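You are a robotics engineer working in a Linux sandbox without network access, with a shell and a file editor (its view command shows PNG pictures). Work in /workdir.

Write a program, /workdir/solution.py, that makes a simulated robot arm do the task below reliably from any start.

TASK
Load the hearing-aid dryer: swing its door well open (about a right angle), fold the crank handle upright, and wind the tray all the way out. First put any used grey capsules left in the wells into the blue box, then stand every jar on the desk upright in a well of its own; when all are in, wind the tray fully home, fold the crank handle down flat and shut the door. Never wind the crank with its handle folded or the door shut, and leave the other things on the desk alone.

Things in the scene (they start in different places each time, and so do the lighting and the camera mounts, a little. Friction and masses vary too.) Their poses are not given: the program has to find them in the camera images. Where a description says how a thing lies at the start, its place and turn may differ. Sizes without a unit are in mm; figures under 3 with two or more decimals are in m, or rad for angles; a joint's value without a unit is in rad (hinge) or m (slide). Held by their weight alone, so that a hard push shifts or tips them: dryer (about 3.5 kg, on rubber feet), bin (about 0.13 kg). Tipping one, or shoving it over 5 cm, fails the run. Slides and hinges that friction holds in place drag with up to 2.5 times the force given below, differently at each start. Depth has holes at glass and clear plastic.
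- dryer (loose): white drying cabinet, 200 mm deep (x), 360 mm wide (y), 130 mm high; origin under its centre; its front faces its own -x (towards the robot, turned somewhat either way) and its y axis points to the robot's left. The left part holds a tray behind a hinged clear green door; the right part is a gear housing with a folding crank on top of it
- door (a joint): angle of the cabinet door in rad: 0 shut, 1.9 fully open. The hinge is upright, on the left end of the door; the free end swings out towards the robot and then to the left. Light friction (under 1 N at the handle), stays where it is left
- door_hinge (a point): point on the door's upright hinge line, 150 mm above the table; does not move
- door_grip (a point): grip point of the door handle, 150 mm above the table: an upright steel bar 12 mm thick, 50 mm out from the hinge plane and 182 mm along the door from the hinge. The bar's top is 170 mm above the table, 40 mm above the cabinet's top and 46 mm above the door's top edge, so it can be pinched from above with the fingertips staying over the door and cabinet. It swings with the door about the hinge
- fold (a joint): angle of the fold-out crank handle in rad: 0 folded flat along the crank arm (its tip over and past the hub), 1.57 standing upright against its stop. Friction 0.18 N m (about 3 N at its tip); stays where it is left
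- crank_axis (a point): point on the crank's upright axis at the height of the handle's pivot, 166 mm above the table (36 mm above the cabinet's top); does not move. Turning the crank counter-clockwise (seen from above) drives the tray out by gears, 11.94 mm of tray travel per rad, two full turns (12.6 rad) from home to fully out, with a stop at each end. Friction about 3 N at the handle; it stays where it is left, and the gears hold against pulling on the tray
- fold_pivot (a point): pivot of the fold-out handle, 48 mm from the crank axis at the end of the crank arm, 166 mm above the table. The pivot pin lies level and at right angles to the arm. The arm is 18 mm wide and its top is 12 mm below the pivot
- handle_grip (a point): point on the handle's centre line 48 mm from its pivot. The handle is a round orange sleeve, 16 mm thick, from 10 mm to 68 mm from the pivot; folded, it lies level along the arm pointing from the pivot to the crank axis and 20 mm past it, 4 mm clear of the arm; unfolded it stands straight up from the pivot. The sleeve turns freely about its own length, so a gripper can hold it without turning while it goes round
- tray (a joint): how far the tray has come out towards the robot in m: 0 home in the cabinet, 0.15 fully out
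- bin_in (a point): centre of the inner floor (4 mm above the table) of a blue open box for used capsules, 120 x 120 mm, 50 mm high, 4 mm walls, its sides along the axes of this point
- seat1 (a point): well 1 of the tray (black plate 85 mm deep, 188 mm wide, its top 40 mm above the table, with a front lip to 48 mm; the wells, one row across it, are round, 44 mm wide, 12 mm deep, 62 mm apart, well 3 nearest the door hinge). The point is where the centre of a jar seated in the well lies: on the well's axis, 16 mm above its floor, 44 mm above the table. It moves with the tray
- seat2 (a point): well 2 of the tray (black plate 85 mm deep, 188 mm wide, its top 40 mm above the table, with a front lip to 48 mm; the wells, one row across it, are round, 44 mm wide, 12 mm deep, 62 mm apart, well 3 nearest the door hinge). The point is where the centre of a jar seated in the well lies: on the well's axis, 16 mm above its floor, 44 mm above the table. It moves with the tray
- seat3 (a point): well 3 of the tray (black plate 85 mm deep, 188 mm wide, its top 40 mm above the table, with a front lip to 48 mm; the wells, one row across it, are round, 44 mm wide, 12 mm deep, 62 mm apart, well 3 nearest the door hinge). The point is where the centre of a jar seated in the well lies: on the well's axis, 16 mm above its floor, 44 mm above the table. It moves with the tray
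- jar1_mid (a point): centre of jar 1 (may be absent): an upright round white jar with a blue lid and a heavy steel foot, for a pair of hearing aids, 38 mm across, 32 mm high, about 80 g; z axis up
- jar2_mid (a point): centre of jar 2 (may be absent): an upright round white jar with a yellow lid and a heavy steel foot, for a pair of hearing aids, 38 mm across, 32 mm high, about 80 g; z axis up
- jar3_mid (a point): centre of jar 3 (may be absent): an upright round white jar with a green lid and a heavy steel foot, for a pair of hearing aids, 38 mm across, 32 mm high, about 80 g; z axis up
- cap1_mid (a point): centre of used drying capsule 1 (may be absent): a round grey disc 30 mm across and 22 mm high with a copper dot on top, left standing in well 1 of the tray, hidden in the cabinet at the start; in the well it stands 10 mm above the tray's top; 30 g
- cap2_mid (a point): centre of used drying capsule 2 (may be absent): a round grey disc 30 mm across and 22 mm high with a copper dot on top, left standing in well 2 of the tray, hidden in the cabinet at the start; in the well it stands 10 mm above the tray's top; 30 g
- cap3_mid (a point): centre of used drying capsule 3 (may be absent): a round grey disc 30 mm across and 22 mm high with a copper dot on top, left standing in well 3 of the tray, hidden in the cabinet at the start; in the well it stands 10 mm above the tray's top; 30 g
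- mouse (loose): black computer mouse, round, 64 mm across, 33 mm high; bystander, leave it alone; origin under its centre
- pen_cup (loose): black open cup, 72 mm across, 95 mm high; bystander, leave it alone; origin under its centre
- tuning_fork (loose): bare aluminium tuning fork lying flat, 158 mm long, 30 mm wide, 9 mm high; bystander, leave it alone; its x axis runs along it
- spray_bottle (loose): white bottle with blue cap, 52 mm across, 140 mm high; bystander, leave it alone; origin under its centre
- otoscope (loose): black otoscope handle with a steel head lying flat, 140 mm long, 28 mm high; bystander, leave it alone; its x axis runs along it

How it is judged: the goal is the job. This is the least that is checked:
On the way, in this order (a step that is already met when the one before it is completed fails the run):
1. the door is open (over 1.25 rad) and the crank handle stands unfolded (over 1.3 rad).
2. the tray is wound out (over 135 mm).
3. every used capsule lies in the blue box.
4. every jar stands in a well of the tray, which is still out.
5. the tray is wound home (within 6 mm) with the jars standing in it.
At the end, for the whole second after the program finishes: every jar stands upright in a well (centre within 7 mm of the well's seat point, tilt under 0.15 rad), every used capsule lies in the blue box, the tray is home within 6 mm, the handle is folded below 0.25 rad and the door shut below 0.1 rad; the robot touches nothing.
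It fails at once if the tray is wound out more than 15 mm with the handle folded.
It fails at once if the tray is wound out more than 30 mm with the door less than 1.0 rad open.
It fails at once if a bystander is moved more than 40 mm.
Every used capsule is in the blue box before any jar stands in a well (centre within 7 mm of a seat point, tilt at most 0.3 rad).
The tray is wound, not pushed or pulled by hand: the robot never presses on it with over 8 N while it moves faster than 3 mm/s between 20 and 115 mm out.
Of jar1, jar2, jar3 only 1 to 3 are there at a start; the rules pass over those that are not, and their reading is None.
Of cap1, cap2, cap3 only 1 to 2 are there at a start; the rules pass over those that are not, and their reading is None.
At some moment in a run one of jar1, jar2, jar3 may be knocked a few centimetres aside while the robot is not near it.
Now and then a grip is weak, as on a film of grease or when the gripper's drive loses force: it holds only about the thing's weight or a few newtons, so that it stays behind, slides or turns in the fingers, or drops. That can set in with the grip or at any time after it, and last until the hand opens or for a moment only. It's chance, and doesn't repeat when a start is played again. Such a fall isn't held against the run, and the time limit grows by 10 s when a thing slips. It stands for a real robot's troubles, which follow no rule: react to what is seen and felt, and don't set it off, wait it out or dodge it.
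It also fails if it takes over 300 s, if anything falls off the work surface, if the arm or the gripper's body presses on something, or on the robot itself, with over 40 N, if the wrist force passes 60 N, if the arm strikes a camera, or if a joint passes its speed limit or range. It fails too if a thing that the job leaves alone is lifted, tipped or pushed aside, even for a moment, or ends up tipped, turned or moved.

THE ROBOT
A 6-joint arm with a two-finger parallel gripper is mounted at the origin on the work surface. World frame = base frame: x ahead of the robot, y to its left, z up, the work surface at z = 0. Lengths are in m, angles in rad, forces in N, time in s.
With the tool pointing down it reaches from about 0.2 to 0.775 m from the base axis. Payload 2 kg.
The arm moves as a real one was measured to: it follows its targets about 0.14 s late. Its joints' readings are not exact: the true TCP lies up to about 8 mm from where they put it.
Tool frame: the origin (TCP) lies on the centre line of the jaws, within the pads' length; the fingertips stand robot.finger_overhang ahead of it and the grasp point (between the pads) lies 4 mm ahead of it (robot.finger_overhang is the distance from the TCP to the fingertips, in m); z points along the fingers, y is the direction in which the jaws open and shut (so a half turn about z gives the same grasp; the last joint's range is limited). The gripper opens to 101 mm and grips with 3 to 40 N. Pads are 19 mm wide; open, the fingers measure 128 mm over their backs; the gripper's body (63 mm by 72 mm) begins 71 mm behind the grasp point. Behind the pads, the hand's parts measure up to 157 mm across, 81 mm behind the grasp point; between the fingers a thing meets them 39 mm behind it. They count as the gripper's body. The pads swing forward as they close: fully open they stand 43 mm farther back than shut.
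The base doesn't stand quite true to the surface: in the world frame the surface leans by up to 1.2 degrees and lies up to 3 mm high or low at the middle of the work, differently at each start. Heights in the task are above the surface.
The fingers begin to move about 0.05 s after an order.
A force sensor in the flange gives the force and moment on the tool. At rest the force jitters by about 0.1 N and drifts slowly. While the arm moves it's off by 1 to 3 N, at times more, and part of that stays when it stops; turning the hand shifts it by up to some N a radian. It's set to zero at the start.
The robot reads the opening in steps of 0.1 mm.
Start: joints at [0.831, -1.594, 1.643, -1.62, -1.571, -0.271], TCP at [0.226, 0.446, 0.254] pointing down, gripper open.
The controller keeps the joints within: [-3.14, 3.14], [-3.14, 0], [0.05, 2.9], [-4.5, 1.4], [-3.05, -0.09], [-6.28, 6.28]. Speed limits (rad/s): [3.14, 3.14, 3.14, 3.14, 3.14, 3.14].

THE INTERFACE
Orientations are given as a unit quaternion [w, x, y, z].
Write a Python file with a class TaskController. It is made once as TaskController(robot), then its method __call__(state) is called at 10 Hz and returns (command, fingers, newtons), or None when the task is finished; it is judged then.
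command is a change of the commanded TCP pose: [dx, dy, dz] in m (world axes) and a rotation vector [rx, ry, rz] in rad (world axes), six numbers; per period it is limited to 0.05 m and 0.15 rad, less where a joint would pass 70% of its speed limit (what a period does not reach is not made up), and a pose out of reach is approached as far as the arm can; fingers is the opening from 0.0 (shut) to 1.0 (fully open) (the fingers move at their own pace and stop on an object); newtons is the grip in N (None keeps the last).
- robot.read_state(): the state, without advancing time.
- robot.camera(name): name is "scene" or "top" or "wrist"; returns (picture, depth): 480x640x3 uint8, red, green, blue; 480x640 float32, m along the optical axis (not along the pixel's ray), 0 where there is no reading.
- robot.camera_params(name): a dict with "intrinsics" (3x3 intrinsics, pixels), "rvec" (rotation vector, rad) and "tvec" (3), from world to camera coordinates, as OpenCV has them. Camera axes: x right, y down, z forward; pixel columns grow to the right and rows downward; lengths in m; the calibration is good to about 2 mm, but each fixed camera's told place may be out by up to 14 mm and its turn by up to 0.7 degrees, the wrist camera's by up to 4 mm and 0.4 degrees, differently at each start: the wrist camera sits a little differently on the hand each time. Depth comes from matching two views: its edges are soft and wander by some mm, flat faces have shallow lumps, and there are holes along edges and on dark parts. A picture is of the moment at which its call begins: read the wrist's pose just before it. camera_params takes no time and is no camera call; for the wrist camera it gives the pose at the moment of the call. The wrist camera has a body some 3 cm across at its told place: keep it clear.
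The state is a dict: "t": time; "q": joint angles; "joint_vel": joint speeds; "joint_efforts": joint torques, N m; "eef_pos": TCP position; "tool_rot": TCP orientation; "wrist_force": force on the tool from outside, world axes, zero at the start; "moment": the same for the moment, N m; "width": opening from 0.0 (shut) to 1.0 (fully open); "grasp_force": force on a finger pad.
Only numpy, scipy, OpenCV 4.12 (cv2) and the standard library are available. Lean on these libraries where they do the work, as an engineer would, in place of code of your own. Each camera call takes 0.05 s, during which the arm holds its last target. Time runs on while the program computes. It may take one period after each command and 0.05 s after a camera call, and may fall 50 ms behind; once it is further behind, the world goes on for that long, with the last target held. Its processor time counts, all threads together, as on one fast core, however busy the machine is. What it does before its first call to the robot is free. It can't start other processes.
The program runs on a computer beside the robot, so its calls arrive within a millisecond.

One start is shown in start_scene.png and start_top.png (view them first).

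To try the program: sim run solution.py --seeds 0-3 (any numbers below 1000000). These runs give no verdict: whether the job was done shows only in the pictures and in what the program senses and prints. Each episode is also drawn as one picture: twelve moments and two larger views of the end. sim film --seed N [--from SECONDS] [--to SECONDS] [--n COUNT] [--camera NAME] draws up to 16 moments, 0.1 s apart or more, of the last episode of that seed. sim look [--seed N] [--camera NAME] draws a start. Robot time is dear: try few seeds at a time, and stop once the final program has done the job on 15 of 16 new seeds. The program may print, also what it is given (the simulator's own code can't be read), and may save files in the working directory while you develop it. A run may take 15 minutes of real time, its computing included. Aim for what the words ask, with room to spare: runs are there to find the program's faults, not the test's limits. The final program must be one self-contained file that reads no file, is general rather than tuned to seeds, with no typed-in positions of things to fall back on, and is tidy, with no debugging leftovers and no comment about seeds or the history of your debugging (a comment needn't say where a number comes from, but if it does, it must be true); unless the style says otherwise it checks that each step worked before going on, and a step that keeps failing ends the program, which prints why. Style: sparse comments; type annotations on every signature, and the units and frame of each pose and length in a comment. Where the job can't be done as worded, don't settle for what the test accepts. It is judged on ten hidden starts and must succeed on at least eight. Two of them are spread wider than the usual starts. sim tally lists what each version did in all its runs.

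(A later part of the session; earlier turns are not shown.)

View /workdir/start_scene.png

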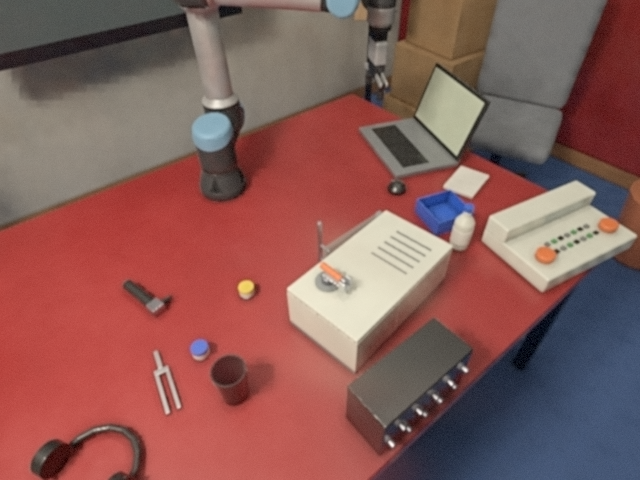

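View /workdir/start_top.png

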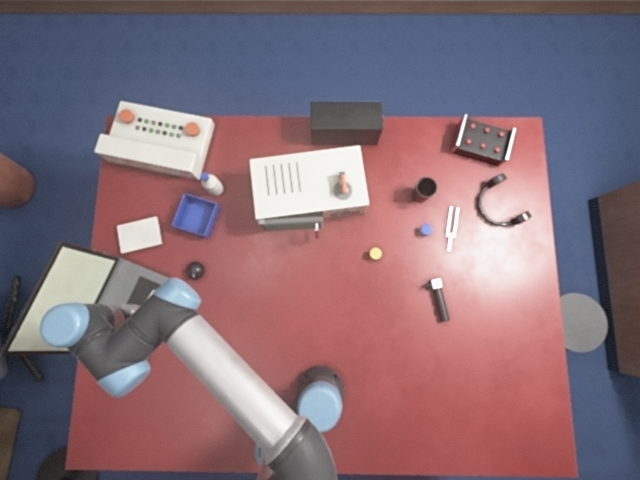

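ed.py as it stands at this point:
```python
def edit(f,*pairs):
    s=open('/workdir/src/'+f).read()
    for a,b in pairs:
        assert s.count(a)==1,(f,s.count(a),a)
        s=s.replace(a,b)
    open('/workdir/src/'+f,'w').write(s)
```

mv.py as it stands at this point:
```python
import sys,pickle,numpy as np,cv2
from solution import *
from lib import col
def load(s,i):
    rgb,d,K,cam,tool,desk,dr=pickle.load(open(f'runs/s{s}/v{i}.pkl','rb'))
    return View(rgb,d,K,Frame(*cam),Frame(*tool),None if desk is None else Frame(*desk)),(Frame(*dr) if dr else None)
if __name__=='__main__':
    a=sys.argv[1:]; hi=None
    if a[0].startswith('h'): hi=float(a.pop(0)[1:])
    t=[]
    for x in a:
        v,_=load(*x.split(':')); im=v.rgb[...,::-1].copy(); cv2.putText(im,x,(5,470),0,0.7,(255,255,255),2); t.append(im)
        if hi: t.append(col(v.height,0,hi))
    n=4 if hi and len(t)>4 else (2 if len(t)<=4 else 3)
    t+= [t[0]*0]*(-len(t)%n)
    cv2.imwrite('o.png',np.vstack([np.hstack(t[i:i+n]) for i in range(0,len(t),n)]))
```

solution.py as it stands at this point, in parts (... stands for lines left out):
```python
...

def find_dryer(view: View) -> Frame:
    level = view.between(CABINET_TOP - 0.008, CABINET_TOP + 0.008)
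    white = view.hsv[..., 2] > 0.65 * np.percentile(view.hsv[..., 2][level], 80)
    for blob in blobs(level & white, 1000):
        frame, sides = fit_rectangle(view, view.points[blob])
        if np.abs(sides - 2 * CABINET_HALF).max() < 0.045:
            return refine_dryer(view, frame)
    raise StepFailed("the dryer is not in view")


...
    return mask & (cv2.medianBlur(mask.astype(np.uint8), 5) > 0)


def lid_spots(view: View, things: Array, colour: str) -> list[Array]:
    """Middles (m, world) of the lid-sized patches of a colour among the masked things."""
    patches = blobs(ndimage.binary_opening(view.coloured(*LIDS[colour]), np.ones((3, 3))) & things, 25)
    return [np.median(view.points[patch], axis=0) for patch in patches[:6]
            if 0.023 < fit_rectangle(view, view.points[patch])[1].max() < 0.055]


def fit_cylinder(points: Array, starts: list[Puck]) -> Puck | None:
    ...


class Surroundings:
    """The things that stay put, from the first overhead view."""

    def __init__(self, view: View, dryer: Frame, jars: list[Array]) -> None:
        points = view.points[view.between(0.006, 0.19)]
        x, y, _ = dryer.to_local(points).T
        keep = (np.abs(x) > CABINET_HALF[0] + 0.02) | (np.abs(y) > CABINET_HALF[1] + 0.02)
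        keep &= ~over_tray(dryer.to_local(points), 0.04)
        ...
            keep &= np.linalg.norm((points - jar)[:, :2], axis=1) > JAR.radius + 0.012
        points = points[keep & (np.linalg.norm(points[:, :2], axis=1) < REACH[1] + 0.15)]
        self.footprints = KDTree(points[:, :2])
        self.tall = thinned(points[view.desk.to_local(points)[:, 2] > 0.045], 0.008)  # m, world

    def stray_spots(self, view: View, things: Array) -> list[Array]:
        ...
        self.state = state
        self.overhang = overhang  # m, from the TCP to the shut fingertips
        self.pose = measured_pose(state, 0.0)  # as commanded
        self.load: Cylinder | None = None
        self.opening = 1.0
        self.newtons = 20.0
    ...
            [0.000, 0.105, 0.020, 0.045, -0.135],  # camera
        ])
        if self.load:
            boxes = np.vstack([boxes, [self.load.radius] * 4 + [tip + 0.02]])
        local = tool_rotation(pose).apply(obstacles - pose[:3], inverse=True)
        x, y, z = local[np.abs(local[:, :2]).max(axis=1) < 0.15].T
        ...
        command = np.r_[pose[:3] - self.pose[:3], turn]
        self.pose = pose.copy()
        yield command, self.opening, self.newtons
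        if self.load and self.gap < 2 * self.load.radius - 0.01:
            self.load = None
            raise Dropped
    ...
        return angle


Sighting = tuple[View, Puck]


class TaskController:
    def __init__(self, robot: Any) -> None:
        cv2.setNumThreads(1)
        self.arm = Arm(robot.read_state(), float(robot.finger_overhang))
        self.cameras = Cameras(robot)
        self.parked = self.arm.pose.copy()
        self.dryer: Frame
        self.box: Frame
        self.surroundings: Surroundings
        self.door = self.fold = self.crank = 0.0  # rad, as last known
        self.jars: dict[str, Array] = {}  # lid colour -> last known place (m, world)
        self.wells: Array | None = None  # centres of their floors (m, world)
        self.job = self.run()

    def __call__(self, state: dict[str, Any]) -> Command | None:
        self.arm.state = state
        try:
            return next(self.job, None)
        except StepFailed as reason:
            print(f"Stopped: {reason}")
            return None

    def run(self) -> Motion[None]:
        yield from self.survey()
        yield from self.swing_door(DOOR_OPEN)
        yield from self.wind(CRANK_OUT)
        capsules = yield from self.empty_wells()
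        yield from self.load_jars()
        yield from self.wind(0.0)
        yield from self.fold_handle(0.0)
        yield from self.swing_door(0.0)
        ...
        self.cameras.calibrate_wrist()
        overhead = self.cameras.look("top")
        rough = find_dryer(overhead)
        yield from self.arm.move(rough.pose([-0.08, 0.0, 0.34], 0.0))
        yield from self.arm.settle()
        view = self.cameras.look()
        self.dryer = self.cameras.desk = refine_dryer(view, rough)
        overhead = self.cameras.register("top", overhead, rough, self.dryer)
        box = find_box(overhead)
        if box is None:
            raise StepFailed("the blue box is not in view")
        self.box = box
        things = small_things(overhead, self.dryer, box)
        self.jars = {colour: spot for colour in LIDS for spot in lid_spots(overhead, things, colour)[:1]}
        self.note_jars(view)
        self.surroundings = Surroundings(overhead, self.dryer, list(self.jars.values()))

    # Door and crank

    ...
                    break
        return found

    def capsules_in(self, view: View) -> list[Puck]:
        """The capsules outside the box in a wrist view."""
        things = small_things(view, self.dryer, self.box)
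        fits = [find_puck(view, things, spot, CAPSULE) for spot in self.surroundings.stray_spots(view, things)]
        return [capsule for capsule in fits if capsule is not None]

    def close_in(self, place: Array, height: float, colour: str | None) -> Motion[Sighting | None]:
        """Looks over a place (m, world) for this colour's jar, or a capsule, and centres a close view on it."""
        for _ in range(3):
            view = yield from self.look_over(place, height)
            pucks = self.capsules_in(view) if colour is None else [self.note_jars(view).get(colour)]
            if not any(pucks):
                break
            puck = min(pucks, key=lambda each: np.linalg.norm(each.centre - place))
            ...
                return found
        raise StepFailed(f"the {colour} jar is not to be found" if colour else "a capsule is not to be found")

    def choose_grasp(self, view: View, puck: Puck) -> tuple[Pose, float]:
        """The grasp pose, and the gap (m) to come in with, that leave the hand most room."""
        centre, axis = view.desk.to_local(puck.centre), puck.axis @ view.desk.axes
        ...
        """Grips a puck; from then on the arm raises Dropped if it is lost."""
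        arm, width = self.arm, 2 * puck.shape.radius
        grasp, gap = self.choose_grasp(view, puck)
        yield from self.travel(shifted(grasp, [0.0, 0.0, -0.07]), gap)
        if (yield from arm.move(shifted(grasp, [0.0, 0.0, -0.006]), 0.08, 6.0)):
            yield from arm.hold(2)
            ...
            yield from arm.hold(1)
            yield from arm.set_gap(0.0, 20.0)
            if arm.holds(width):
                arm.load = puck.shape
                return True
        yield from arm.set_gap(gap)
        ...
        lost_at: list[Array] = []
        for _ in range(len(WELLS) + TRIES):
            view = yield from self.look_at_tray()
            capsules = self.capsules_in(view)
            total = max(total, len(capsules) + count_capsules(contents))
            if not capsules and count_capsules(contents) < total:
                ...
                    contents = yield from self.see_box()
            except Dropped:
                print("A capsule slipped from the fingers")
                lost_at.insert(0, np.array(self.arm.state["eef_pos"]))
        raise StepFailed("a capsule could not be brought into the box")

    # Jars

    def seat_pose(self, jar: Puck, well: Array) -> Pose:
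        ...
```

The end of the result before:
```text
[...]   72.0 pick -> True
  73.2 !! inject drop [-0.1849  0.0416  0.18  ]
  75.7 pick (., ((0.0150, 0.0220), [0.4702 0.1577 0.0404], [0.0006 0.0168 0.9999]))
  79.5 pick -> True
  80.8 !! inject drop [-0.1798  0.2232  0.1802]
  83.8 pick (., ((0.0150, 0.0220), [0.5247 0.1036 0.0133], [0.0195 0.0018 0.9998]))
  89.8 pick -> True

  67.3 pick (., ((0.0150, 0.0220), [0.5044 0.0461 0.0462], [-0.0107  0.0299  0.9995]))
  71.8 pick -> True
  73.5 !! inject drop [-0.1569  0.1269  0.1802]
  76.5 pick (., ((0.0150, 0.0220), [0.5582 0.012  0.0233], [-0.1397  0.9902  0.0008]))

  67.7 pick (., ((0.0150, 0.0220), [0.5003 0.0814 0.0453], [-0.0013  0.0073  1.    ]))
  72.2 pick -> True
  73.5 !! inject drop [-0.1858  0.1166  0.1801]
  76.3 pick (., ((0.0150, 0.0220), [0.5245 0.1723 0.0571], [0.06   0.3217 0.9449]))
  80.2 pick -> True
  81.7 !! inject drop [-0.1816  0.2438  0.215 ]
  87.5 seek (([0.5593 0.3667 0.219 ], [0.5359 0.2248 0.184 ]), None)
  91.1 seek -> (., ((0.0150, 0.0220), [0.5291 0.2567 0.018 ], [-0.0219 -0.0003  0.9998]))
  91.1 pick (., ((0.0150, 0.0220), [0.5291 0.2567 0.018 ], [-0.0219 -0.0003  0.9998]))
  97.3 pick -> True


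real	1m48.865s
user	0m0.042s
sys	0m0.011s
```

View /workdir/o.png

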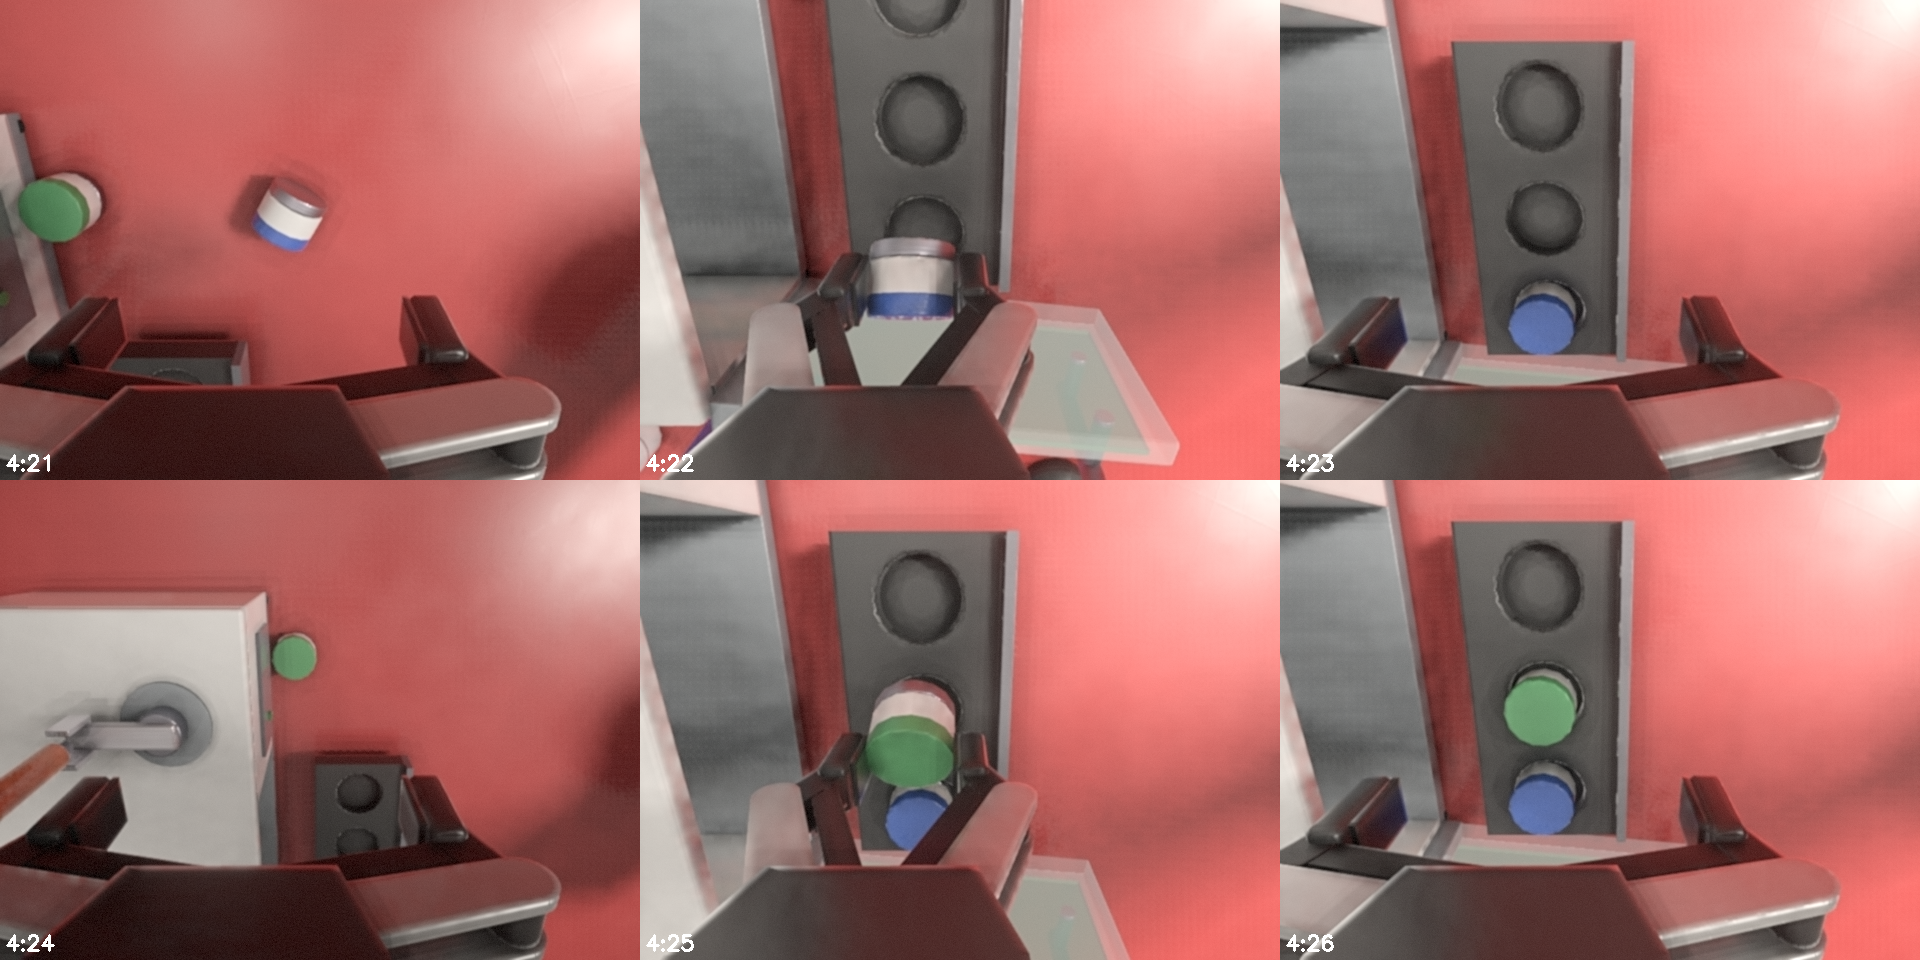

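```bash
cd /workdir; python3 - <<'E'
from ed import edit
s=open('src/e_task.py').read()
a,b=s.index("    def choose_grasp("),s.index("        yield from self.travel(shifted(grasp, [0.0, 0.0, -0.07]), gap)")
s=s[:a]+'''    def choose_grasp(self, view: View, puck: Puck) -> Grasp:
        """The grasp that leaves the hand most room, for the least turning and leaning."""
        centre, axis = view.desk.to_local(puck.centre), puck.axis @ view.desk.axes
        support = TRAY_TOP if over_tray(self.dryer.to_local(puck.centre), 0.0) else 0.0
        tips = max(centre[2] - 0.011 * np.linalg.norm(axis[:2]), support + 0.0025)  # fingertips' height, m
        usual_yaw = self.dryer.yaw + TRAY_YAW - view.desk.yaw
        seen = view.points[view.height > tips + 0.003]
        apart = np.linalg.norm((seen - puck.centre)[:, :2], axis=1)
        own = np.hypot(puck.shape.radius, puck.shape.length / 2) + 0.003
        obstacles = np.vstack([self.obstacles(), thinned(seen[(apart > own) & (apart < 0.16)], 0.003, 4)])
        ways, options = ways_to_grip(puck.shape, axis @ about_z(usual_yaw)), []
        for way, play in product(ways, (0.018, 0.01)):
            height = max(tips - 0.004 * abs(way.lean), support + 0.0025) + self.arm.tip_reach(way.width, way.lean)
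            aside = (height - centre[2]) * np.tan(way.lean) * about_z(usual_yaw + way.turn)[:2, 0]
            pose = leant(view.desk.pose([*(centre[:2] + aside), height], usual_yaw + way.turn), way.lean)
            room = self.arm.clearance(pose, way.width + play, obstacles)
            wrist = np.linalg.norm(shifted(pose, [0.0, 0.0, -WRIST_TO_TCP])[:2])
            merit = min(room, 0.012) + 2 * min(room - 0.002, 0.0) + 0.3 * play
            effort = 0.002 * abs(way.turn) + 0.02 * abs(way.lean - ways[0].lean)
            stretch = 0.5 * abs(wrist - np.clip(wrist, *REACH))
            if room > -0.006:
                options.append((merit - effort - stretch, Grasp(pose, way.width, way.width + play)))
        if not options:
            raise StepFailed(f"there is no room for the hand at {puck.centre.round(3)}")
        return max(options, key=lambda option: option[0])[1]

    def pick(self, view: View, puck: Puck) -> Motion[bool]:
        """Grips a puck; from then on the arm raises Dropped if it is lost."""
        arm = self.arm
        grasp, width, gap = self.choose_grasp(view, puck)
'''+s[b:]
s=s.replace("Sighting = tuple[View, Puck]\n\n\n",'''Sighting = tuple[View, Puck]


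class Way(NamedTuple):
    turn: float  # tool yaw
    lean: float  # as in leant()
    width: float  # m, between the pads


class Grasp(NamedTuple):
    pose: Pose
    width: float  # m, between the pads when gripping
    gap: float  # m, between the pads on the way in


def ways_to_grip(shape: Cylinder, axis: Array) -> list[Way]:
    """Ways to grip a cylinder, with turns in the (level) frame of its axis; the first has the best lean."""
    tilt, diameter = np.arccos(np.clip(axis[2], -1.0, 1.0)), 2 * shape.radius
    away = float(np.arctan2(-axis[1], -axis[0]))  # puts the camera opposite the cylinder's top
    if tilt < 0.2:
        return [Way(turn, lean, diameter) for turn, lean in product(np.linspace(-np.pi, np.pi, 25)[1:], (0.0, 0.4))]
    if shape == JAR:
        if tilt > 2.0:
            raise StepFailed("a jar has landed upside down")
        # Leaning one way to pick it and the other way to place it stands a fallen jar up.
        return [Way(away, -share * min(tilt, MAX_LEAN), diameter) for share in (1.0, 0.5, 0.0)]
    quarters = range(0, 4, 1 if tilt > 1.35 else 2)
    return [Way(wrap(away + quarter * np.pi / 2), lean, shape.length if quarter % 2 else diameter)
            for quarter, lean in product(quarters, (0.0, 0.25, -0.25, 0.45, -0.45))]


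''')
open('src/e_task.py','w').write(s)
edit('e_task.py',("arm.load = puck.shape","arm.load = width"),
('''        overhead = self.cameras.register("top", overhead, rough, self.dryer)
        box = find_box(overhead)
''','''        # The arm hides a different part of the desk in each of the two overhead views.
        overheads = [self.cameras.register("top", overhead, rough, self.dryer), self.cameras.look("top")]
        box = find_box(overheads[1]) or find_box(overheads[0])
'''),
('''        things = small_things(overhead, self.dryer, box)
        self.jars = {colour: spot for colour in LIDS for spot in lid_spots(overhead, things, colour)[:1]}
        self.note_jars(view)
        self.surroundings = Surroundings(overhead, self.dryer, list(self.jars.values()))
''','''        for overhead in overheads:
            things = small_things(overhead, self.dryer, box)
            self.jars |= {colour: spot for colour in LIDS for spot in lid_spots(overhead, things, colour, 0.018)[:1]}
        self.note_jars(view)
        if not self.jars:
            raise StepFailed("no jar is in view")
        self.surroundings = Surroundings(overheads, self.dryer, list(self.jars.values()))
'''),
('''        yield from self.arm.move(rough.pose([-0.08, 0.0, 0.34], 0.0))
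''','''        if not (yield from self.arm.move(rough.pose([-0.08, 0.0, 0.34], 0.0))):
            raise StepFailed("the hand met something on its way to the dryer")
'''),
('''    def capsules_in(self, view: View) -> list[Puck]:
        """The capsules outside the box in a wrist view."""
        things = small_things(view, self.dryer, self.box)
        fits = [find_puck(view, things, spot, CAPSULE) for spot in self.surroundings.stray_spots(view, things)]
        return [capsule for capsule in fits if capsule is not None]
''','''    def plain_pucks(self, view: View, shape: Cylinder) -> list[Puck]:
        """The things of this shape, outside the box and with no lid colour showing, in a wrist view."""
        things = small_things(view, self.dryer, self.box)
        fits = [find_puck(view, things, spot, shape) for spot in self.surroundings.stray_spots(view, things)]
        return [puck for puck in fits if puck is not None]

    def candidates(self, view: View, colour: str | None) -> list[Puck]:
        """What in a wrist view may be this colour's jar (glare can bleach its lid), or else a capsule."""
        if colour is None:
            return self.plain_pucks(view, CAPSULE)
        if jar := self.note_jars(view).get(colour):
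            return [jar]
        return [jar for jar in self.plain_pucks(view, JAR)
                if jar.axis[2] > 0.95 and abs(view.desk.to_local(jar.centre)[2] - JAR.length / 2) < 0.002]
'''),
('''            pucks = self.capsules_in(view) if colour is None else [self.note_jars(view).get(colour)]
            if not any(pucks):''','''            pucks = self.candidates(view, colour)
            if not pucks:'''),
("capsules = self.capsules_in(view)","capsules = self.plain_pucks(view, CAPSULE)"),
('''                lost_at.insert(0, np.array(self.arm.state["eef_pos"]))
''','''                lost_at.insert(0, np.array(self.arm.state["eef_pos"]))
                if np.linalg.norm((lost_at[0] - self.box.origin)[:2]) < 0.15:
                    contents = yield from self.see_box()
'''))
edit('d_arm.py',("self.load: Cylinder | None = None","self.load: float | None = None  # m, width of the carried thing"),
("[self.load.radius] * 4","[JAR.radius] * 4"),("self.gap < 2 * self.load.radius - 0.01","self.gap < self.load - 0.01"))
edit('c_things.py',('''colour: str) -> list[Array]:
    """Middles (m, world) of the lid-sized patches of a colour among the masked things."""''','''colour: str, narrowest: float = 0.0) -> list[Array]:
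    """Middles (m, world) of this colour's lid-sized patches, over `narrowest` m wide, among the things."""'''),
('''    return [np.median(view.points[patch], axis=0) for patch in patches[:6]
            if 0.023 < fit_rectangle(view, view.points[patch])[1].max() < 0.055]
''','''    sized = [(patch, fit_rectangle(view, view.points[patch])[1]) for patch in patches[:6]]
    return [np.median(view.points[patch], axis=0) for patch, sides in sized
            if sides.min() > narrowest and 0.023 < sides.max() < 0.055]
'''),
('''from the first overhead view."""

    def __init__(self, view: View, dryer: Frame, jars: list[Array]) -> None:
        points = view.points[view.between(0.006, 0.19)]
''','''from overhead views: all but the dryer and the jars (m, world)."""

    def __init__(self, views: list[View], dryer: Frame, jars: list[Array]) -> None:
        points = np.vstack([view.points[view.between(0.007, 0.19)] for view in views])
'''),("points[view.desk.to_local(points)[:, 2] > 0.045]","points[dryer.to_local(points)[:, 2] > 0.045]"))
edit('b_view.py',('''    white = view.hsv[..., 2] > 0.65 * np.percentile(view.hsv[..., 2][level], 80)
    for blob in blobs(level & white, 1000):
        frame, sides = fit_rectangle(view, view.points[blob])
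        if np.abs(sides - 2 * CABINET_HALF).max() < 0.045:
            return refine_dryer(view, frame)
''','''    brightness = view.hsv[..., 2] / np.percentile(view.hsv[..., 2][level], 80)
    for least in (0.65, 0.85, 0.4):
        for blob in blobs(level & (brightness > least), 1000):
            frame, sides = fit_rectangle(view, view.points[blob])
            if np.abs(sides - 2 * CABINET_HALF).max() < 0.045:
                return refine_dryer(view, frame)
'''))
E
cat src/*.py > solution.py; grep -n 'find_puck' runs/s12/log.txt | tail -3
cat > v8.py <<'E'
from mv import *
import glob,re
# lid colour margins in the overhead views, and the grasp that failed
for s in list(range(6))+list(range(7,14)):
    v,_=load(s,1); d=find_dryer(v); b=find_box(v); th=small_things(v,d,b); o=[]
    for c in LIDS:
        for p in blobs(ndimage.binary_opening(v.coloured(*LIDS[c]),np.ones((3,3)))&th,8): o.append(f"{c} n{p.sum()} {(fit_rectangle(v,v.points[p])[1]*1000).round()} {np.median(v.hsv[p],axis=0)}")
    S=Surroundings([v],d,[]); print(s,' | '.join(o), S.footprints.n)
n=int(re.findall(r'find_puck v(\d+)',open('runs/s12/log.txt').read())[-1])
v,d=load(12,n); top,_=load(12,3)
c=TaskController.__new__(TaskController); c.dryer=d; c.box=find_box(top); th=small_things(top,d,c.box)
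c.surroundings=Surroundings([top],d,[p for k in LIDS for p in lid_spots(top,th,k)]); c.door=1.65; c.fold=1.55
c.arm=Arm(pickle.load(open('data/s0.pkl','rb'))['state'],0.019)
for p in c.plain_pucks(v,CAPSULE): print(d.to_local(p.centre),c.choose_grasp(v,p))
E
python3 v8.py; awk 'length>120{print FILENAME":"FNR": "length}' solution.py; cat solution.py
```

```text
6:   3.5     find_puck v3 ((0.0190, 0.0320), [ 0.4955 -0.2857  0.0239], [-0.0162 -0.0212  0.9996]) [0.04s]
55:  67.3     find_puck v12 ((0.0150, 0.0220), [0.5044 0.0461 0.0462], [-0.0107  0.0299  0.9995]) [0.04s]
61:  76.5     find_puck v13 ((0.0150, 0.0220), [0.5582 0.012  0.0233], [-0.1397  0.9902  0.0008]) [0.04s]
0 blue n84 [41. 31.] [119.  86. 154.] 15435
1 blue n87 [34. 41.] [117.  86. 169.] 16026
2 yellow n74 [29. 32.] [ 21.  98. 229.] | green n65 [28. 30.] [ 56.  62. 144.] 15289
3 blue n86 [31. 35.] [120.  79. 167.] | yellow n75 [29. 35.] [ 21.  94. 241.] | green n91 [37. 32.] [ 57.  62. 181.] 15223
4 blue n76 [36. 29.] [119.  69. 208.] | green n59 [29. 28.] [ 55.  59. 193.] 15957
5 yellow n84 [31. 33.] [ 20.  95. 214.] | green n86 [32. 35.] [ 58.  61. 151.] 15911
7 blue n98 [34. 35.] [118.   88.5 172. ] | yellow n90 [31. 38.] [ 22.   93.5 238. ] | green n72 [33. 28.] [ 56.5  62.5 167.5] 15193
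8 green n68 [32. 30.] [ 56.  64. 184.] 16860
9 blue n75 [30. 35.] [120.  81. 159.] | yellow n56 [25. 27.] [ 19. 101. 189.] 15361
10 yellow n96 [35. 36.] [ 23.   87.5 216. ] 16397
11 blue n86 [32. 34.] [118.5  83.  213. ] 15321
12 green n70 [28. 32.] [ 56.   50.5 200. ] 15950
13 blue n78 [28. 31.] [120.   81.5 174. ] | yellow n80 [28. 37.] [ 21.  91. 229.] | green n60 [25. 29.] [ 55.   57.5 164. ] 16120
solution.py:944: 121
solution.py:1063: 124
"""Loads the hearing-aid dryer.

Lengths are in m, angles in rad, forces in N and times in s. Frames:
  world  the robot's base frame, as the joint readings give it
  desk   z = 0 on the work surface, as one picture shows it; "height" is its z
  dryer  origin on the desk under the cabinet's centre, -x to its front, y to the robot's left
  tool   origin at the TCP, z along the fingers, y across the jaws, camera on the +x side
A Pose is [x, y, z, lean_x, lean_y, yaw] of the TCP in the world frame: the tool points down, is
turned by yaw about z, and is then leant by the rotation vector (lean_x, lean_y, 0).
"""

from collections.abc import Callable, Generator
from itertools import product
from typing import Any, NamedTuple, TypeVar

import cv2
import numpy as np
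from numpy.typing import ArrayLike
from scipy import ndimage
from scipy.optimize import least_squares
from scipy.spatial import KDTree
from scipy.spatial.transform import Rotation

T = TypeVar("T")
Array = np.ndarray
Pose = np.ndarray
Command = tuple[Array, float, float]
Motion = Generator[Command, None, T]

# Cabinet, door and crank: m and rad, dryer frame.
CABINET_HALF = np.array([0.100, 0.180])
CABINET_TOP = 0.130
HINGE = np.array([-0.102, 0.174, 0.0])
BAR_FROM_HINGE = np.array([-0.050, -0.182, 0.0])  # with the door shut
BAR_TOP = 0.170
BAR_WIDTH = 0.012
DOOR_OPEN = 1.65
CRANK_AXIS = np.array([-0.045, -0.105, 0.166])
CRANK_RADIUS = 0.048
CRANK_OUT = 4 * np.pi  # crank angle: 0 at home, where the arm points along +x
TRAY_PER_RAD = 0.01194
SLEEVE_SPAN = (0.010, 0.068)  # from the pivot
SLEEVE_WIDTH = 0.016
UPRIGHT = np.pi / 2

# Tray when fully out: m, dryer frame.
TRAY_CENTRE = np.array([-0.185, 0.064])
TRAY_HALF = np.array([0.0425, 0.094])
TRAY_TOP = 0.040
LIP_X = -0.230
LIP_TOP = 0.048
WELL_FLOOR = 0.028
WELL_RADIUS = 0.022
WELLS = np.array([[*(TRAY_CENTRE + [0.0, side]), WELL_FLOOR] for side in (0.062, 0.0, -0.062)])  # hinge side first
TRAY_YAW = -np.pi / 2  # tool yaw with the jaws across the row of wells and the camera away from the door

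# Blue box: m, from the desk under its centre.
BOX_HALF = 0.060
BOX_FLOOR = 0.004

# OpenCV hue range and least saturation.
ORANGE = ((5, 22), 70)
LIDS = {"blue": ((100, 135), 40), "yellow": ((17, 35), 58), "green": ((40, 90), 32)}

# Hand: m, tool frame.
MAX_GAP = 0.101
PAD_HALF_WIDTH = 0.011
FINGER_LINK = 0.055
FINGER_LINK_OFFSET = 0.0032
OPEN_FINGER_MARK = np.array([0.0106, 0.0, -0.0282])  # camera-side face, middle, tip edge
WRIST_CAMERA = np.array([0.085, 0.02, -0.155])
WRIST_TO_TCP = 0.314
MAX_LEAN = 0.6  # rad, when picking and placing

# Heights of the TCP above the desk, m.
TRAVEL_HEIGHTS = (0.105, 0.14, 0.18, 0.215, 0.245, 0.275)
CLOSE_LOOK = 0.115
WIDE_LOOK = 0.27

REACH = (0.25, 0.77)  # m from the base axis
PERIOD = 0.1  # s
TRIES = 5


class StepFailed(Exception):
    """A step of the job can't be completed."""


class Dropped(Exception):
    """The carried thing has left the fingers."""


class Cylinder(NamedTuple):
    radius: float  # m
    length: float  # m


JAR = Cylinder(0.019, 0.032)
CAPSULE = Cylinder(0.015, 0.022)


class Puck(NamedTuple):
    """A jar or capsule, in the frame of the points it was fitted to."""

    shape: Cylinder
    centre: Array  # m
    axis: Array


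def wrap(angle: float, period: float = 2 * np.pi) -> float:
    return (angle + period / 2) % period - period / 2


def about_z(angle: float) -> Array:
    return Rotation.from_euler("z", angle).as_matrix()


def tool_rotation(pose: Pose) -> Rotation:
    return Rotation.from_rotvec([pose[3], pose[4], 0.0]) * Rotation.from_euler("xz", [np.pi, pose[5]])


def leant(pose: Pose, angle: float) -> Pose:
    """The pose, leant about the jaws' axis towards the camera's side."""
    return pose + angle * np.array([0.0, 0.0, 0.0, -np.sin(pose[5]), np.cos(pose[5]), 0.0])


def shifted(pose: Pose, shift: ArrayLike) -> Pose:
    """The pose, moved by a shift (m, tool frame)."""
    return pose + np.r_[tool_rotation(pose).apply(shift), 0.0, 0.0, 0.0]


def measured_pose(state: dict[str, Any], near_yaw: float) -> Pose:
    """The tool's pose, with its yaw in the turn nearest to near_yaw."""
    rotation = Rotation.from_quat(state["tool_rot"], scalar_first=True)
    lean = Rotation.align_vectors(rotation.apply([0.0, 0.0, 1.0]), [0.0, 0.0, -1.0])[0]
    x, y, _ = (lean.inv() * rotation).apply([1.0, 0.0, 0.0])
    return np.r_[state["eef_pos"], lean.as_rotvec()[:2], near_yaw + wrap(np.arctan2(y, x) - near_yaw)]


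def pad_setback(gap: float) -> float:
    """How far (m, tool -z) the pads stand behind their shut place at this gap (m)."""
    swing = np.array([0.0, gap / 2]) + FINGER_LINK_OFFSET
    shut, opened = np.sqrt(FINGER_LINK**2 - swing**2)
    return float(shut - opened)


class Frame(NamedTuple):
    origin: Array  # m, world
    axes: Array  # columns: the frame's axes in the world

    @property
    def yaw(self) -> float:
        return float(np.arctan2(self.axes[1, 0], self.axes[0, 0]))

    def to_world(self, points: ArrayLike) -> Array:
        return np.asarray(points) @ self.axes.T + self.origin

    def to_local(self, points: ArrayLike) -> Array:
        return (np.asarray(points) - self.origin) @ self.axes

    def moved(self, x: float, y: float, yaw: float) -> "Frame":
        """This frame shifted (m) and turned (rad) in its own xy plane."""
        return Frame(self.to_world([x, y, 0.0]), self.axes @ about_z(yaw))

    def pose(self, point: ArrayLike, yaw: float) -> Pose:
        """Pose with the TCP at a point (m, this frame), square to the xy plane, turned by yaw."""
        normal = self.axes[:, 2]
        return np.r_[self.to_world(point), -normal[1], normal[0], self.yaw + yaw]


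def tool_frame(state: dict[str, Any]) -> Frame:
    rotation = Rotation.from_quat(state["tool_rot"], scalar_first=True)
    return Frame(np.asarray(state["eef_pos"], float), rotation.as_matrix())


def bar_point(door: float, height: float) -> Array:
    """Point on the door bar (m, dryer frame) at a door angle."""
    return HINGE + about_z(-door) @ BAR_FROM_HINGE + [0.0, 0.0, height]


def door_yaw(door: float) -> float:
    """Tool yaw (dryer frame) at which the jaws close along the bar's way."""
    return float(np.arctan2(-BAR_FROM_HINGE[1], -BAR_FROM_HINGE[0])) - door


def handle_point(crank: float, fold: float, along: float) -> Array:
    """Point on the crank handle (m, dryer frame), `along` m from its pivot."""
    return CRANK_AXIS + about_z(crank) @ [CRANK_RADIUS - along * np.cos(fold), 0.0, along * np.sin(fold)]


class View:
    """One picture, with its pixels as points (m, world; NaN without depth or on the hand)."""

    def __init__(self, rgb: Array, depth: Array, intrinsics: Array, camera: Frame, tool: Frame,
                 desk_guess: Frame | None) -> None:
        self.rgb, self.depth, self.intrinsics, self.camera, self.tool = rgb, depth, intrinsics, camera, tool
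        self.hsv = cv2.cvtColor(cv2.GaussianBlur(rgb, (3, 3), 0), cv2.COLOR_RGB2HSV)
        rows, columns = np.indices(depth.shape)
        self.rays = np.dstack([columns, rows, np.ones(depth.shape)]) @ (camera.axes @ np.linalg.inv(intrinsics)).T
        self.points = camera.origin + self.rays * np.where(depth > 0, depth, np.nan)[..., None]
        self.in_tool = tool.to_local(self.points)
        x, y, z = np.moveaxis(self.in_tool, -1, 0)
        self.hand = grown((np.abs(x) < 0.05) & (np.abs(y) < 0.1) & (z < 0.021), 4)
        self.points[self.hand] = np.nan
        self.desk = fit_desk(self.points[::4, ::4].reshape(-1, 3), desk_guess)
        self.height = (self.points - self.desk.origin) @ self.desk.axes[:, 2]

    def between(self, low: float, high: float) -> Array:
        """Mask of the pixels between two heights (m)."""
        return (self.height > low) & (self.height < high)

    def coloured(self, hues: tuple[int, int], saturation: int) -> Array:
        return cv2.inRange(self.hsv, (hues[0], saturation, 35), (hues[1], 255, 255)) > 0

    def at_height(self, mask: Array, height: float) -> Array:
        """Where the masked pixels' rays meet a level at this height (m); points in m, world."""
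        rays = self.rays[mask]
        drop = height - self.desk.to_local(self.camera.origin)[2]
        return self.camera.origin + rays * (drop / (rays @ self.desk.axes[:, 2]))[:, None]

    def grounded(self, frame: Frame) -> Frame:
        """The frame, set on the desk as this picture shows it."""
        x, y, _ = self.desk.to_local(frame.origin)
        return self.desk.moved(x, y, frame.yaw - self.desk.yaw)


class Cameras:
    """Takes views, with each camera's told pose corrected."""

    def __init__(self, robot: Any) -> None:
        self.robot = robot
        self.desk: Frame | None = None
        self.wrist_shift = np.zeros(3)  # m, tool frame
        self.fixed: dict[str, Frame] = {}

    def look(self, name: str = "wrist") -> View:
        tool = tool_frame(self.robot.read_state())
        told = self.robot.camera_params(name)
        rgb, depth = self.robot.camera(name)
        axes = Rotation.from_rotvec(np.ravel(told["rvec"])).as_matrix().T
        shift = tool.axes @ self.wrist_shift if name == "wrist" else 0.0
        camera = self.fixed.get(name, Frame(shift - axes @ np.ravel(told["tvec"]), axes))
        return View(rgb, depth, np.asarray(told["intrinsics"], float), camera, tool, self.desk)

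    def calibrate_wrist(self) -> None:
        """Finds the wrist camera's true place from the open fingers, whose place is known."""
        view = self.look()
        eye = view.tool.to_local(view.camera.origin)
        x, y, z = np.moveaxis(view.in_tool - OPEN_FINGER_MARK, -1, 0)
        off_middle = np.abs(np.abs(y) - MAX_GAP / 2 - 0.007)
        core = (np.abs(x) < 0.008) & (off_middle < 0.007) & (np.abs(z + 0.016) < 0.008)
        if core.sum() < 200:
            raise StepFailed("the wrist camera doesn't see the fingers")
        face = np.median(x[core])
        flank = (np.abs(x - face) < 0.002) & (off_middle < 0.015) & (np.abs(z + 0.008) < 0.018)
        face += OPEN_FINGER_MARK[0]
        rays = view.in_tool[flank] - eye
        flat = eye + rays * ((face - eye[0]) / rays[:, :1])
        seen = [face, np.percentile(flat[:, 1], [3, 97]).mean(), np.percentile(flat[:, 2], 97)]
        self.wrist_shift = np.clip(OPEN_FINGER_MARK - seen, -0.005, 0.005)

    def register(self, name: str, view: View, seen: Frame, actual: Frame) -> View:
        """Corrects a fixed camera, and its view, so that the frame seen in it falls on the actual one."""
        origin = actual.to_world(seen.to_local(view.camera.origin))
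        self.fixed[name] = Frame(origin, actual.axes @ seen.axes.T @ view.camera.axes)
        return View(view.rgb, view.depth, view.intrinsics, self.fixed[name], view.tool, actual)


def grown(mask: Array, pixels: int) -> Array:
    return cv2.dilate(mask.astype(np.uint8), np.ones((2 * pixels + 1,) * 2, np.uint8)) > 0


def blobs(mask: Array, least: int) -> list[Array]:
    """Masks of the connected patches of at least so many pixels, largest first."""
    _, labels, stats, _ = cv2.connectedComponentsWithStats(mask.astype(np.uint8))
    areas = stats[1:, cv2.CC_STAT_AREA]
    return [labels == index + 1 for index in np.argsort(-areas) if areas[index] >= least]


def fit_desk(points: Array, guess: Frame | None) -> Frame:
    """The desk frame from a picture's points (m, world)."""
    rough = points[:, 2] if guess is None else guess.to_local(points)[:, 2]
    near = np.abs(rough) < (0.05 if guess is None else 0.02)
    if near.sum() < 200:
        if guess is None:
            raise StepFailed("the desk is not in view")
        return guess
    points, rough = points[near], rough[near]
    design = np.c_[points[:, :2], np.ones(len(points))]
    error = rough - np.median(rough)
    for gate in (0.03 if guess is None else 0.008, 0.008, 0.004, 0.003):
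        inside = np.abs(error) < gate
        plane = np.linalg.lstsq(design[inside], points[inside, 2], rcond=None)[0]
        error = points[:, 2] - design @ plane
    return Frame(np.array([0.0, 0.0, plane[2]]), Rotation.from_rotvec([plane[1], -plane[0], 0.0]).as_matrix())


def fit_rectangle(view: View, points: Array) -> tuple[Frame, Array]:
    """Frame (x nearest to the world's x) and side lengths (m) of the rectangle round world points."""
    centre, sides, degrees = cv2.minAreaRect(view.desk.to_local(points)[:, :2].astype(np.float32))
    yaw = wrap(np.radians(degrees), np.pi / 2)
    swapped = abs(wrap(np.radians(degrees) - yaw, np.pi)) > 1.0
    return view.desk.moved(*centre, yaw), np.array(sides[::-1] if swapped else sides)


def find_dryer(view: View) -> Frame:
    level = view.between(CABINET_TOP - 0.008, CABINET_TOP + 0.008)
    brightness = view.hsv[..., 2] / np.percentile(view.hsv[..., 2][level], 80)
    for least in (0.65, 0.85, 0.4):
        for blob in blobs(level & (brightness > least), 1000):
            frame, sides = fit_rectangle(view, view.points[blob])
            if np.abs(sides - 2 * CABINET_HALF).max() < 0.045:
                return refine_dryer(view, frame)
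    raise StepFailed("the dryer is not in view")


def refine_dryer(view: View, guess: Frame) -> Frame:
    """Fits the cabinet's outline to the visible edges of its top; keeps the guess if they don't agree."""
    guess = view.grounded(guess)
    inside = (np.abs(guess.to_local(view.points)[..., :2]) < CABINET_HALF + 0.03).all(axis=-1)
    tops = blobs(cv2.medianBlur(((view.height > CABINET_TOP - 0.005) & inside).astype(np.uint8), 5), 1000)
< truncated lines 340-919 >
... -1):
            yield from self.see_handle()
            if abs(self.fold - goal) < 0.1:
                return
            if not tries_left:
                raise StepFailed(f"the crank handle stays at {self.fold:.2f} rad")
            end, overrun = (goal, 0.05) if abs(goal - self.fold) < 0.95 else (UPRIGHT / 2, 0.0)
            self.fold = yield from self.work_handle(self.fold_path(*sorted((self.fold, end))), self.fold, end, overrun,
                                                    speed=0.022, width=SLEEVE_WIDTH, newtons=18.0)

    def wind(self, goal: float) -> Motion[None]:
        """Winds the crank to an angle, first standing the handle upright whenever it isn't."""
        along = SLEEVE_SPAN[1] - 0.028 + self.arm.tip_reach(SLEEVE_WIDTH)
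        for tries_left in range(TRIES, -1, -1):
            yield from self.fold_handle(UPRIGHT)
            if abs(self.crank - goal) < 0.12:
                return
            if not tries_left:
                raise StepFailed(f"the crank stays {self.crank:.2f} rad from home")
            self.crank = yield from self.work_handle(
                lambda crank: self.dryer.pose(handle_point(crank, UPRIGHT, along), 0.0),
                self.crank, goal, overrun=0.1, speed=0.06, width=SLEEVE_WIDTH, newtons=30.0)

    # Finding and picking jars and capsules

    def look_at_tray(self) -> Motion[View]:
        view = yield from self.look_from(self.dryer.pose([*(TRAY_CENTRE + [-0.015, 0.005]), CLOSE_LOOK], TRAY_YAW))
        wells = find_wells(view, self.dryer)
        if wells is not None:
            self.wells = wells
        return view

    def look_over(self, place: Array, height: float) -> Motion[View]:
        """Takes a view from at least this height (m) over a place (m, world), on its least hidden side."""
        if over_tray(self.dryer.to_local(place), 0.0) and height == CLOSE_LOOK:
            return (yield from self.look_at_tray())
        distance = np.linalg.norm(place[:2])
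        x, y, _ = self.dryer.to_local(place * np.clip(distance, *REACH) / distance)
        obstacles = self.obstacles()

        def hidden(pose: Pose) -> int:
            sight = np.linspace(self.dryer.to_world([x, y, 0.0]), shifted(pose, WRIST_CAMERA)[:3], 20)
            offsets = obstacles - sight[:, None]
            return int(((np.linalg.norm(offsets[..., :2], axis=-1) < 0.025) & (offsets[..., 2] > 0.0)).any(axis=1).sum())

        best = min((self.dryer.pose([x, y, height], TRAY_YAW + turn) for turn in (0.0, np.pi / 2, -np.pi / 2, np.pi)),
                   key=hidden)
        while self.arm.clearance(best, MAX_GAP, obstacles) < 0.02:
            best = self.raised(best, 0.02)
        return (yield from self.look_from(best))

    def note_jars(self, view: View) -> dict[str, Puck]:
        """The jars in a wrist view by lid colour, each axis pointing to the lid; remembers their places."""
        things, found = small_things(view, self.dryer, self.box), {}
        for colour in LIDS:
            for spot in lid_spots(view, things, colour):
                jar = find_puck(view, things, spot, JAR)
                if jar is not None:
                    found[colour] = jar._replace(axis=jar.axis * np.copysign(1.0, (spot - jar.centre) @ jar.axis))
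                    self.jars[colour] = jar.centre
                    break
        return found

    def plain_pucks(self, view: View, shape: Cylinder) -> list[Puck]:
        """The things of this shape, outside the box and with no lid colour showing, in a wrist view."""
        things = small_things(view, self.dryer, self.box)
        fits = [find_puck(view, things, spot, shape) for spot in self.surroundings.stray_spots(view, things)]
        return [puck for puck in fits if puck is not None]

    def candidates(self, view: View, colour: str | None) -> list[Puck]:
        """What in a wrist view may be this colour's jar (glare can bleach its lid), or else a capsule."""
        if colour is None:
            return self.plain_pucks(view, CAPSULE)
        if jar := self.note_jars(view).get(colour):
            return [jar]
        return [jar for jar in self.plain_pucks(view, JAR)
                if jar.axis[2] > 0.95 and abs(view.desk.to_local(jar.centre)[2] - JAR.length / 2) < 0.002]

    def close_in(self, place: Array, height: float, colour: str | None) -> Motion[Sighting | None]:
        """Looks over a place (m, world) for this colour's jar, or a capsule, and centres a close view on it."""
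        for _ in range(3):
            view = yield from self.look_over(place, height)
            pucks = self.candidates(view, colour)
            if not pucks:
                break
            puck = min(pucks, key=lambda each: np.linalg.norm(each.centre - place))
            if height == CLOSE_LOOK and np.linalg.norm((puck.centre - place)[:2]) < 0.03:
                return view, puck
            place, height = puck.centre, CLOSE_LOOK
        return None

    def seek(self, places: list[Array], colour: str | None) -> Motion[Sighting]:
        """Finds this colour's jar, or a capsule: at the likely places (m, world), else from overhead."""
        for height, place in product((CLOSE_LOOK, WIDE_LOOK), places):
            if found := (yield from self.close_in(place, height, colour)):
                return found
        yield from self.travel(self.parked)
        overhead = self.cameras.look("top")
        things = small_things(overhead, self.dryer, self.box)
        lids = lid_spots(overhead, things, colour) if colour else []
        for place in (lids + self.surroundings.stray_spots(overhead, things))[:4]:
            if found := (yield from self.close_in(place, CLOSE_LOOK, colour)):
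                return found
        raise StepFailed(f"the {colour} jar is not to be found" if colour else "a capsule is not to be found")

    def choose_grasp(self, view: View, puck: Puck) -> Grasp:
        """The grasp that leaves the hand most room, for the least turning and leaning."""
        centre, axis = view.desk.to_local(puck.centre), puck.axis @ view.desk.axes
        support = TRAY_TOP if over_tray(self.dryer.to_local(puck.centre), 0.0) else 0.0
        tips = max(centre[2] - 0.011 * np.linalg.norm(axis[:2]), support + 0.0025)  # fingertips' height, m
        usual_yaw = self.dryer.yaw + TRAY_YAW - view.desk.yaw
        seen = view.points[view.height > tips + 0.003]
        apart = np.linalg.norm((seen - puck.centre)[:, :2], axis=1)
        own = np.hypot(puck.shape.radius, puck.shape.length / 2) + 0.003
        obstacles = np.vstack([self.obstacles(), thinned(seen[(apart > own) & (apart < 0.16)], 0.003, 4)])
        ways, options = ways_to_grip(puck.shape, axis @ about_z(usual_yaw)), []
        for way, play in product(ways, (0.018, 0.01)):
            height = max(tips - 0.004 * abs(way.lean), support + 0.0025) + self.arm.tip_reach(way.width, way.lean)
            aside = (height - centre[2]) * np.tan(way.lean) * about_z(usual_yaw + way.turn)[:2, 0]
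            pose = leant(view.desk.pose([*(centre[:2] + aside), height], usual_yaw + way.turn), way.lean)
            room = self.arm.clearance(pose, way.width + play, obstacles)
            wrist = np.linalg.norm(shifted(pose, [0.0, 0.0, -WRIST_TO_TCP])[:2])
            merit = min(room, 0.012) + 2 * min(room - 0.002, 0.0) + 0.3 * play
            effort = 0.002 * abs(way.turn) + 0.02 * abs(way.lean - ways[0].lean)
            stretch = 0.5 * abs(wrist - np.clip(wrist, *REACH))
            if room > -0.006:
                options.append((merit - effort - stretch, Grasp(pose, way.width, way.width + play)))
        if not options:
            raise StepFailed(f"there is no room for the hand at {puck.centre.round(3)}")
        return max(options, key=lambda option: option[0])[1]

    def pick(self, view: View, puck: Puck) -> Motion[bool]:
        """Grips a puck; from then on the arm raises Dropped if it is lost."""
        arm = self.arm
        grasp, width, gap = self.choose_grasp(view, puck)
        yield from self.travel(shifted(grasp, [0.0, 0.0, -0.07]), gap)
        if (yield from arm.move(shifted(grasp, [0.0, 0.0, -0.006]), 0.08, 6.0)):
            yield from arm.hold(2)
            if not (yield from arm.move(grasp, 0.015, 3.5)):
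                yield from arm.move(self.raised(arm.pose, 0.001 + pad_setback(gap) - pad_setback(width)))
            yield from arm.hold(1)
            yield from arm.set_gap(0.0, 20.0)
            if arm.holds(width):
                arm.load = width
                return True
        yield from arm.set_gap(gap)
        return False

    def release(self) -> Motion[None]:
        yield from self.arm.hold(2)
        self.arm.load = None
        yield from self.arm.set_gap(self.arm.gap + 0.011)

    # Capsules

    def put_in_box(self, contents: Array) -> Motion[None]:
        """Sets the held capsule down away from the box's contents (m, xy in the box's frame)."""
        obstacles, gap = self.obstacles(), 2 * CAPSULE.radius + 0.01
        height = BOX_FLOOR + 0.021 + self.arm.tip_reach(gap)

        def merit(pose: Pose) -> float:
            room = np.linalg.norm(contents - self.box.to_local(pose[:3])[:2], axis=1).min(initial=0.025)
            return room + 2 * min(self.arm.clearance(pose, gap, obstacles), 0.012) - 0.002 * abs(pose[5] - self.arm.pose[5])

        goal = max((self.box.pose(about_z(yaw) @ [side, 0.0, height], yaw)
                    for yaw, side in product(np.arange(-2, 2) * np.pi / 2, (-0.021, 0.021))), key=merit)
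        yield from self.travel(self.raised(goal, 0.05), settle=False)
        yield from self.arm.move(goal, 0.08, 6.0)
        yield from self.release()

    def see_box(self) -> Motion[Array]:
        """Updates the box's frame and returns its contents, as box_contents does."""
        yaw = self.arm.pose[5] - self.box.yaw
        yaw -= wrap(yaw, np.pi / 2)
        view = yield from self.look_from(self.box.pose(about_z(yaw) @ [-0.04, 0.015, 0.2], yaw))
        self.box = find_box(view) or self.box
        return box_contents(view, self.box)

    def empty_wells(self) -> Motion[int]:
        """Moves every capsule into the box and returns their number."""
        total, contents = 0, np.empty((0, 2))
        lost_at: list[Array] = []
        for _ in range(len(WELLS) + TRIES):
            view = yield from self.look_at_tray()
            capsules = self.plain_pucks(view, CAPSULE)
            total = max(total, len(capsules) + count_capsules(contents))
            if not capsules and count_capsules(contents) < total:
                contents = yield from self.see_box()
            if capsules:
                found = view, capsules[0]
            elif count_capsules(contents) < total:
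                found = yield from self.seek(lost_at[:2], None)
            else:
                return total
            try:
                if (yield from self.pick(*found)):
                    yield from self.put_in_box(contents)
                    contents = yield from self.see_box()
            except Dropped:
                print("A capsule slipped from the fingers")
                lost_at.insert(0, np.array(self.arm.state["eef_pos"]))
                if np.linalg.norm((lost_at[0] - self.box.origin)[:2]) < 0.15:
                    contents = yield from self.see_box()
        raise StepFailed("a capsule could not be brought into the box")

    # Jars

    def seat_pose(self, jar: Puck, well: Array) -> Pose:
        """The pose that puts the foot of the held jar (tool frame) just over a well's floor (m, world)."""
        tilt = np.arctan2(-jar.axis[0], -jar.axis[2])
        lean = float(np.clip(tilt, -0.05, MAX_LEAN))
        pose = leant(self.dryer.pose(self.dryer.to_local(well), TRAY_YAW), lean)
        foot = jar.centre - jar.axis * JAR.length / 2
        seat = self.raised(shifted(pose, -foot), 0.001 + JAR.radius * abs(np.sin(tilt - lean)))
        tips_over_tray = (seat[:3] - well) @ self.dryer.axes[:, 2] + WELL_FLOOR - TRAY_TOP
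        tips_over_tray -= self.arm.tip_reach(2 * JAR.radius, lean)
        return self.raised(seat, max(0.0, 0.002 - tips_over_tray))

    def seat_jar(self, well: Array) -> Motion[None]:
        """Takes the held jar round the cabinet and stands it in a well (its floor's centre: m, world)."""
        arm = self.arm
        x, y, _ = self.dryer.to_local(arm.pose[:3])
        if x > TRAY_CENTRE[0] + 0.03 and abs(y) > CABINET_HALF[1]:
            corner = self.dryer.to_world([TRAY_CENTRE[0], y, TRAVEL_HEIGHTS[0]])
            yield from self.travel(np.r_[corner, arm.pose[3:]], settle=False)
        jar = Puck(JAR, np.array([0.0, 0.0, arm.tip_reach(2 * JAR.radius)]), np.array([0.0, 0.0, -1.0]))
        yield from self.travel(self.raised(self.seat_pose(jar, well), 0.045))
        for nudge in ((0.0, 0.0), (0.0, 0.003), (0.0, -0.003), (0.003, 0.0), (-0.003, 0.0)):
            jar = find_held_jar(self.cameras.look(), jar.centre) or jar
            seat = self.seat_pose(jar, well + [*nudge, 0.0])
            yield from arm.move(self.raised(seat, 0.016), 0.08, 6.0)
            yield from arm.hold(3)
            yield from arm.move(seat, 0.014, 3.0)
            if arm.pose[2] - seat[2] < 0.006:
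                break
            yield from arm.move(self.raised(seat, 0.02), 0.08)
        yield from self.release()

    def take_stock(self) -> Motion[tuple[list[str], list[Array]]]:
        """The colours of the jars not yet standing in a well, and the free wells (m, world)."""
        view = yield from self.look_at_tray()
        if self.wells is None:
            raise StepFailed("the tray's wells are not in view")
        self.note_jars(view)
        waiting, free = list(self.jars), []
        for well in self.wells:
            if not jar_seated(view, well):
                free.append(well)
            elif waiting:
                waiting.remove(min(waiting, key=lambda colour: np.linalg.norm(self.jars[colour] - well)))
        return waiting, free

    def load_jars(self) -> Motion[None]:
        for _ in range(len(WELLS) + TRIES):
            waiting, free = yield from self.take_stock()
            if not waiting:
                return
            colour = min(waiting, key=lambda each: np.linalg.norm(self.jars[each] - free[0]))
            found = yield from self.seek([self.jars[colour]], colour)
            try:
                if (yield from self.pick(*found)):
                    yield from self.seat_jar(free[0])
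                    self.jars[colour] = free[0]
            except Dropped:
                print(f"The {colour} jar slipped from the fingers")
                self.jars[colour] = np.array(self.arm.state["eef_pos"])
        raise StepFailed("a jar could not be stood in a well")
Traceback (most recent call last):
  File "/workdir/v8.py", line 14, in <module>
    for p in c.plain_pucks(v,CAPSULE): print(d.to_local(p.centre),c.choose_grasp(v,p))
                                                                  ~~~~~~~~~~~~~~^^^^^
  File "/workdir/solution.py", line 1029, in choose_grasp
    raise StepFailed(f"there is no room for the hand at {puck.centre.round(3)}")
solution.StepFailed: there is no room for the hand at [0.558 0.012 0.023]
```

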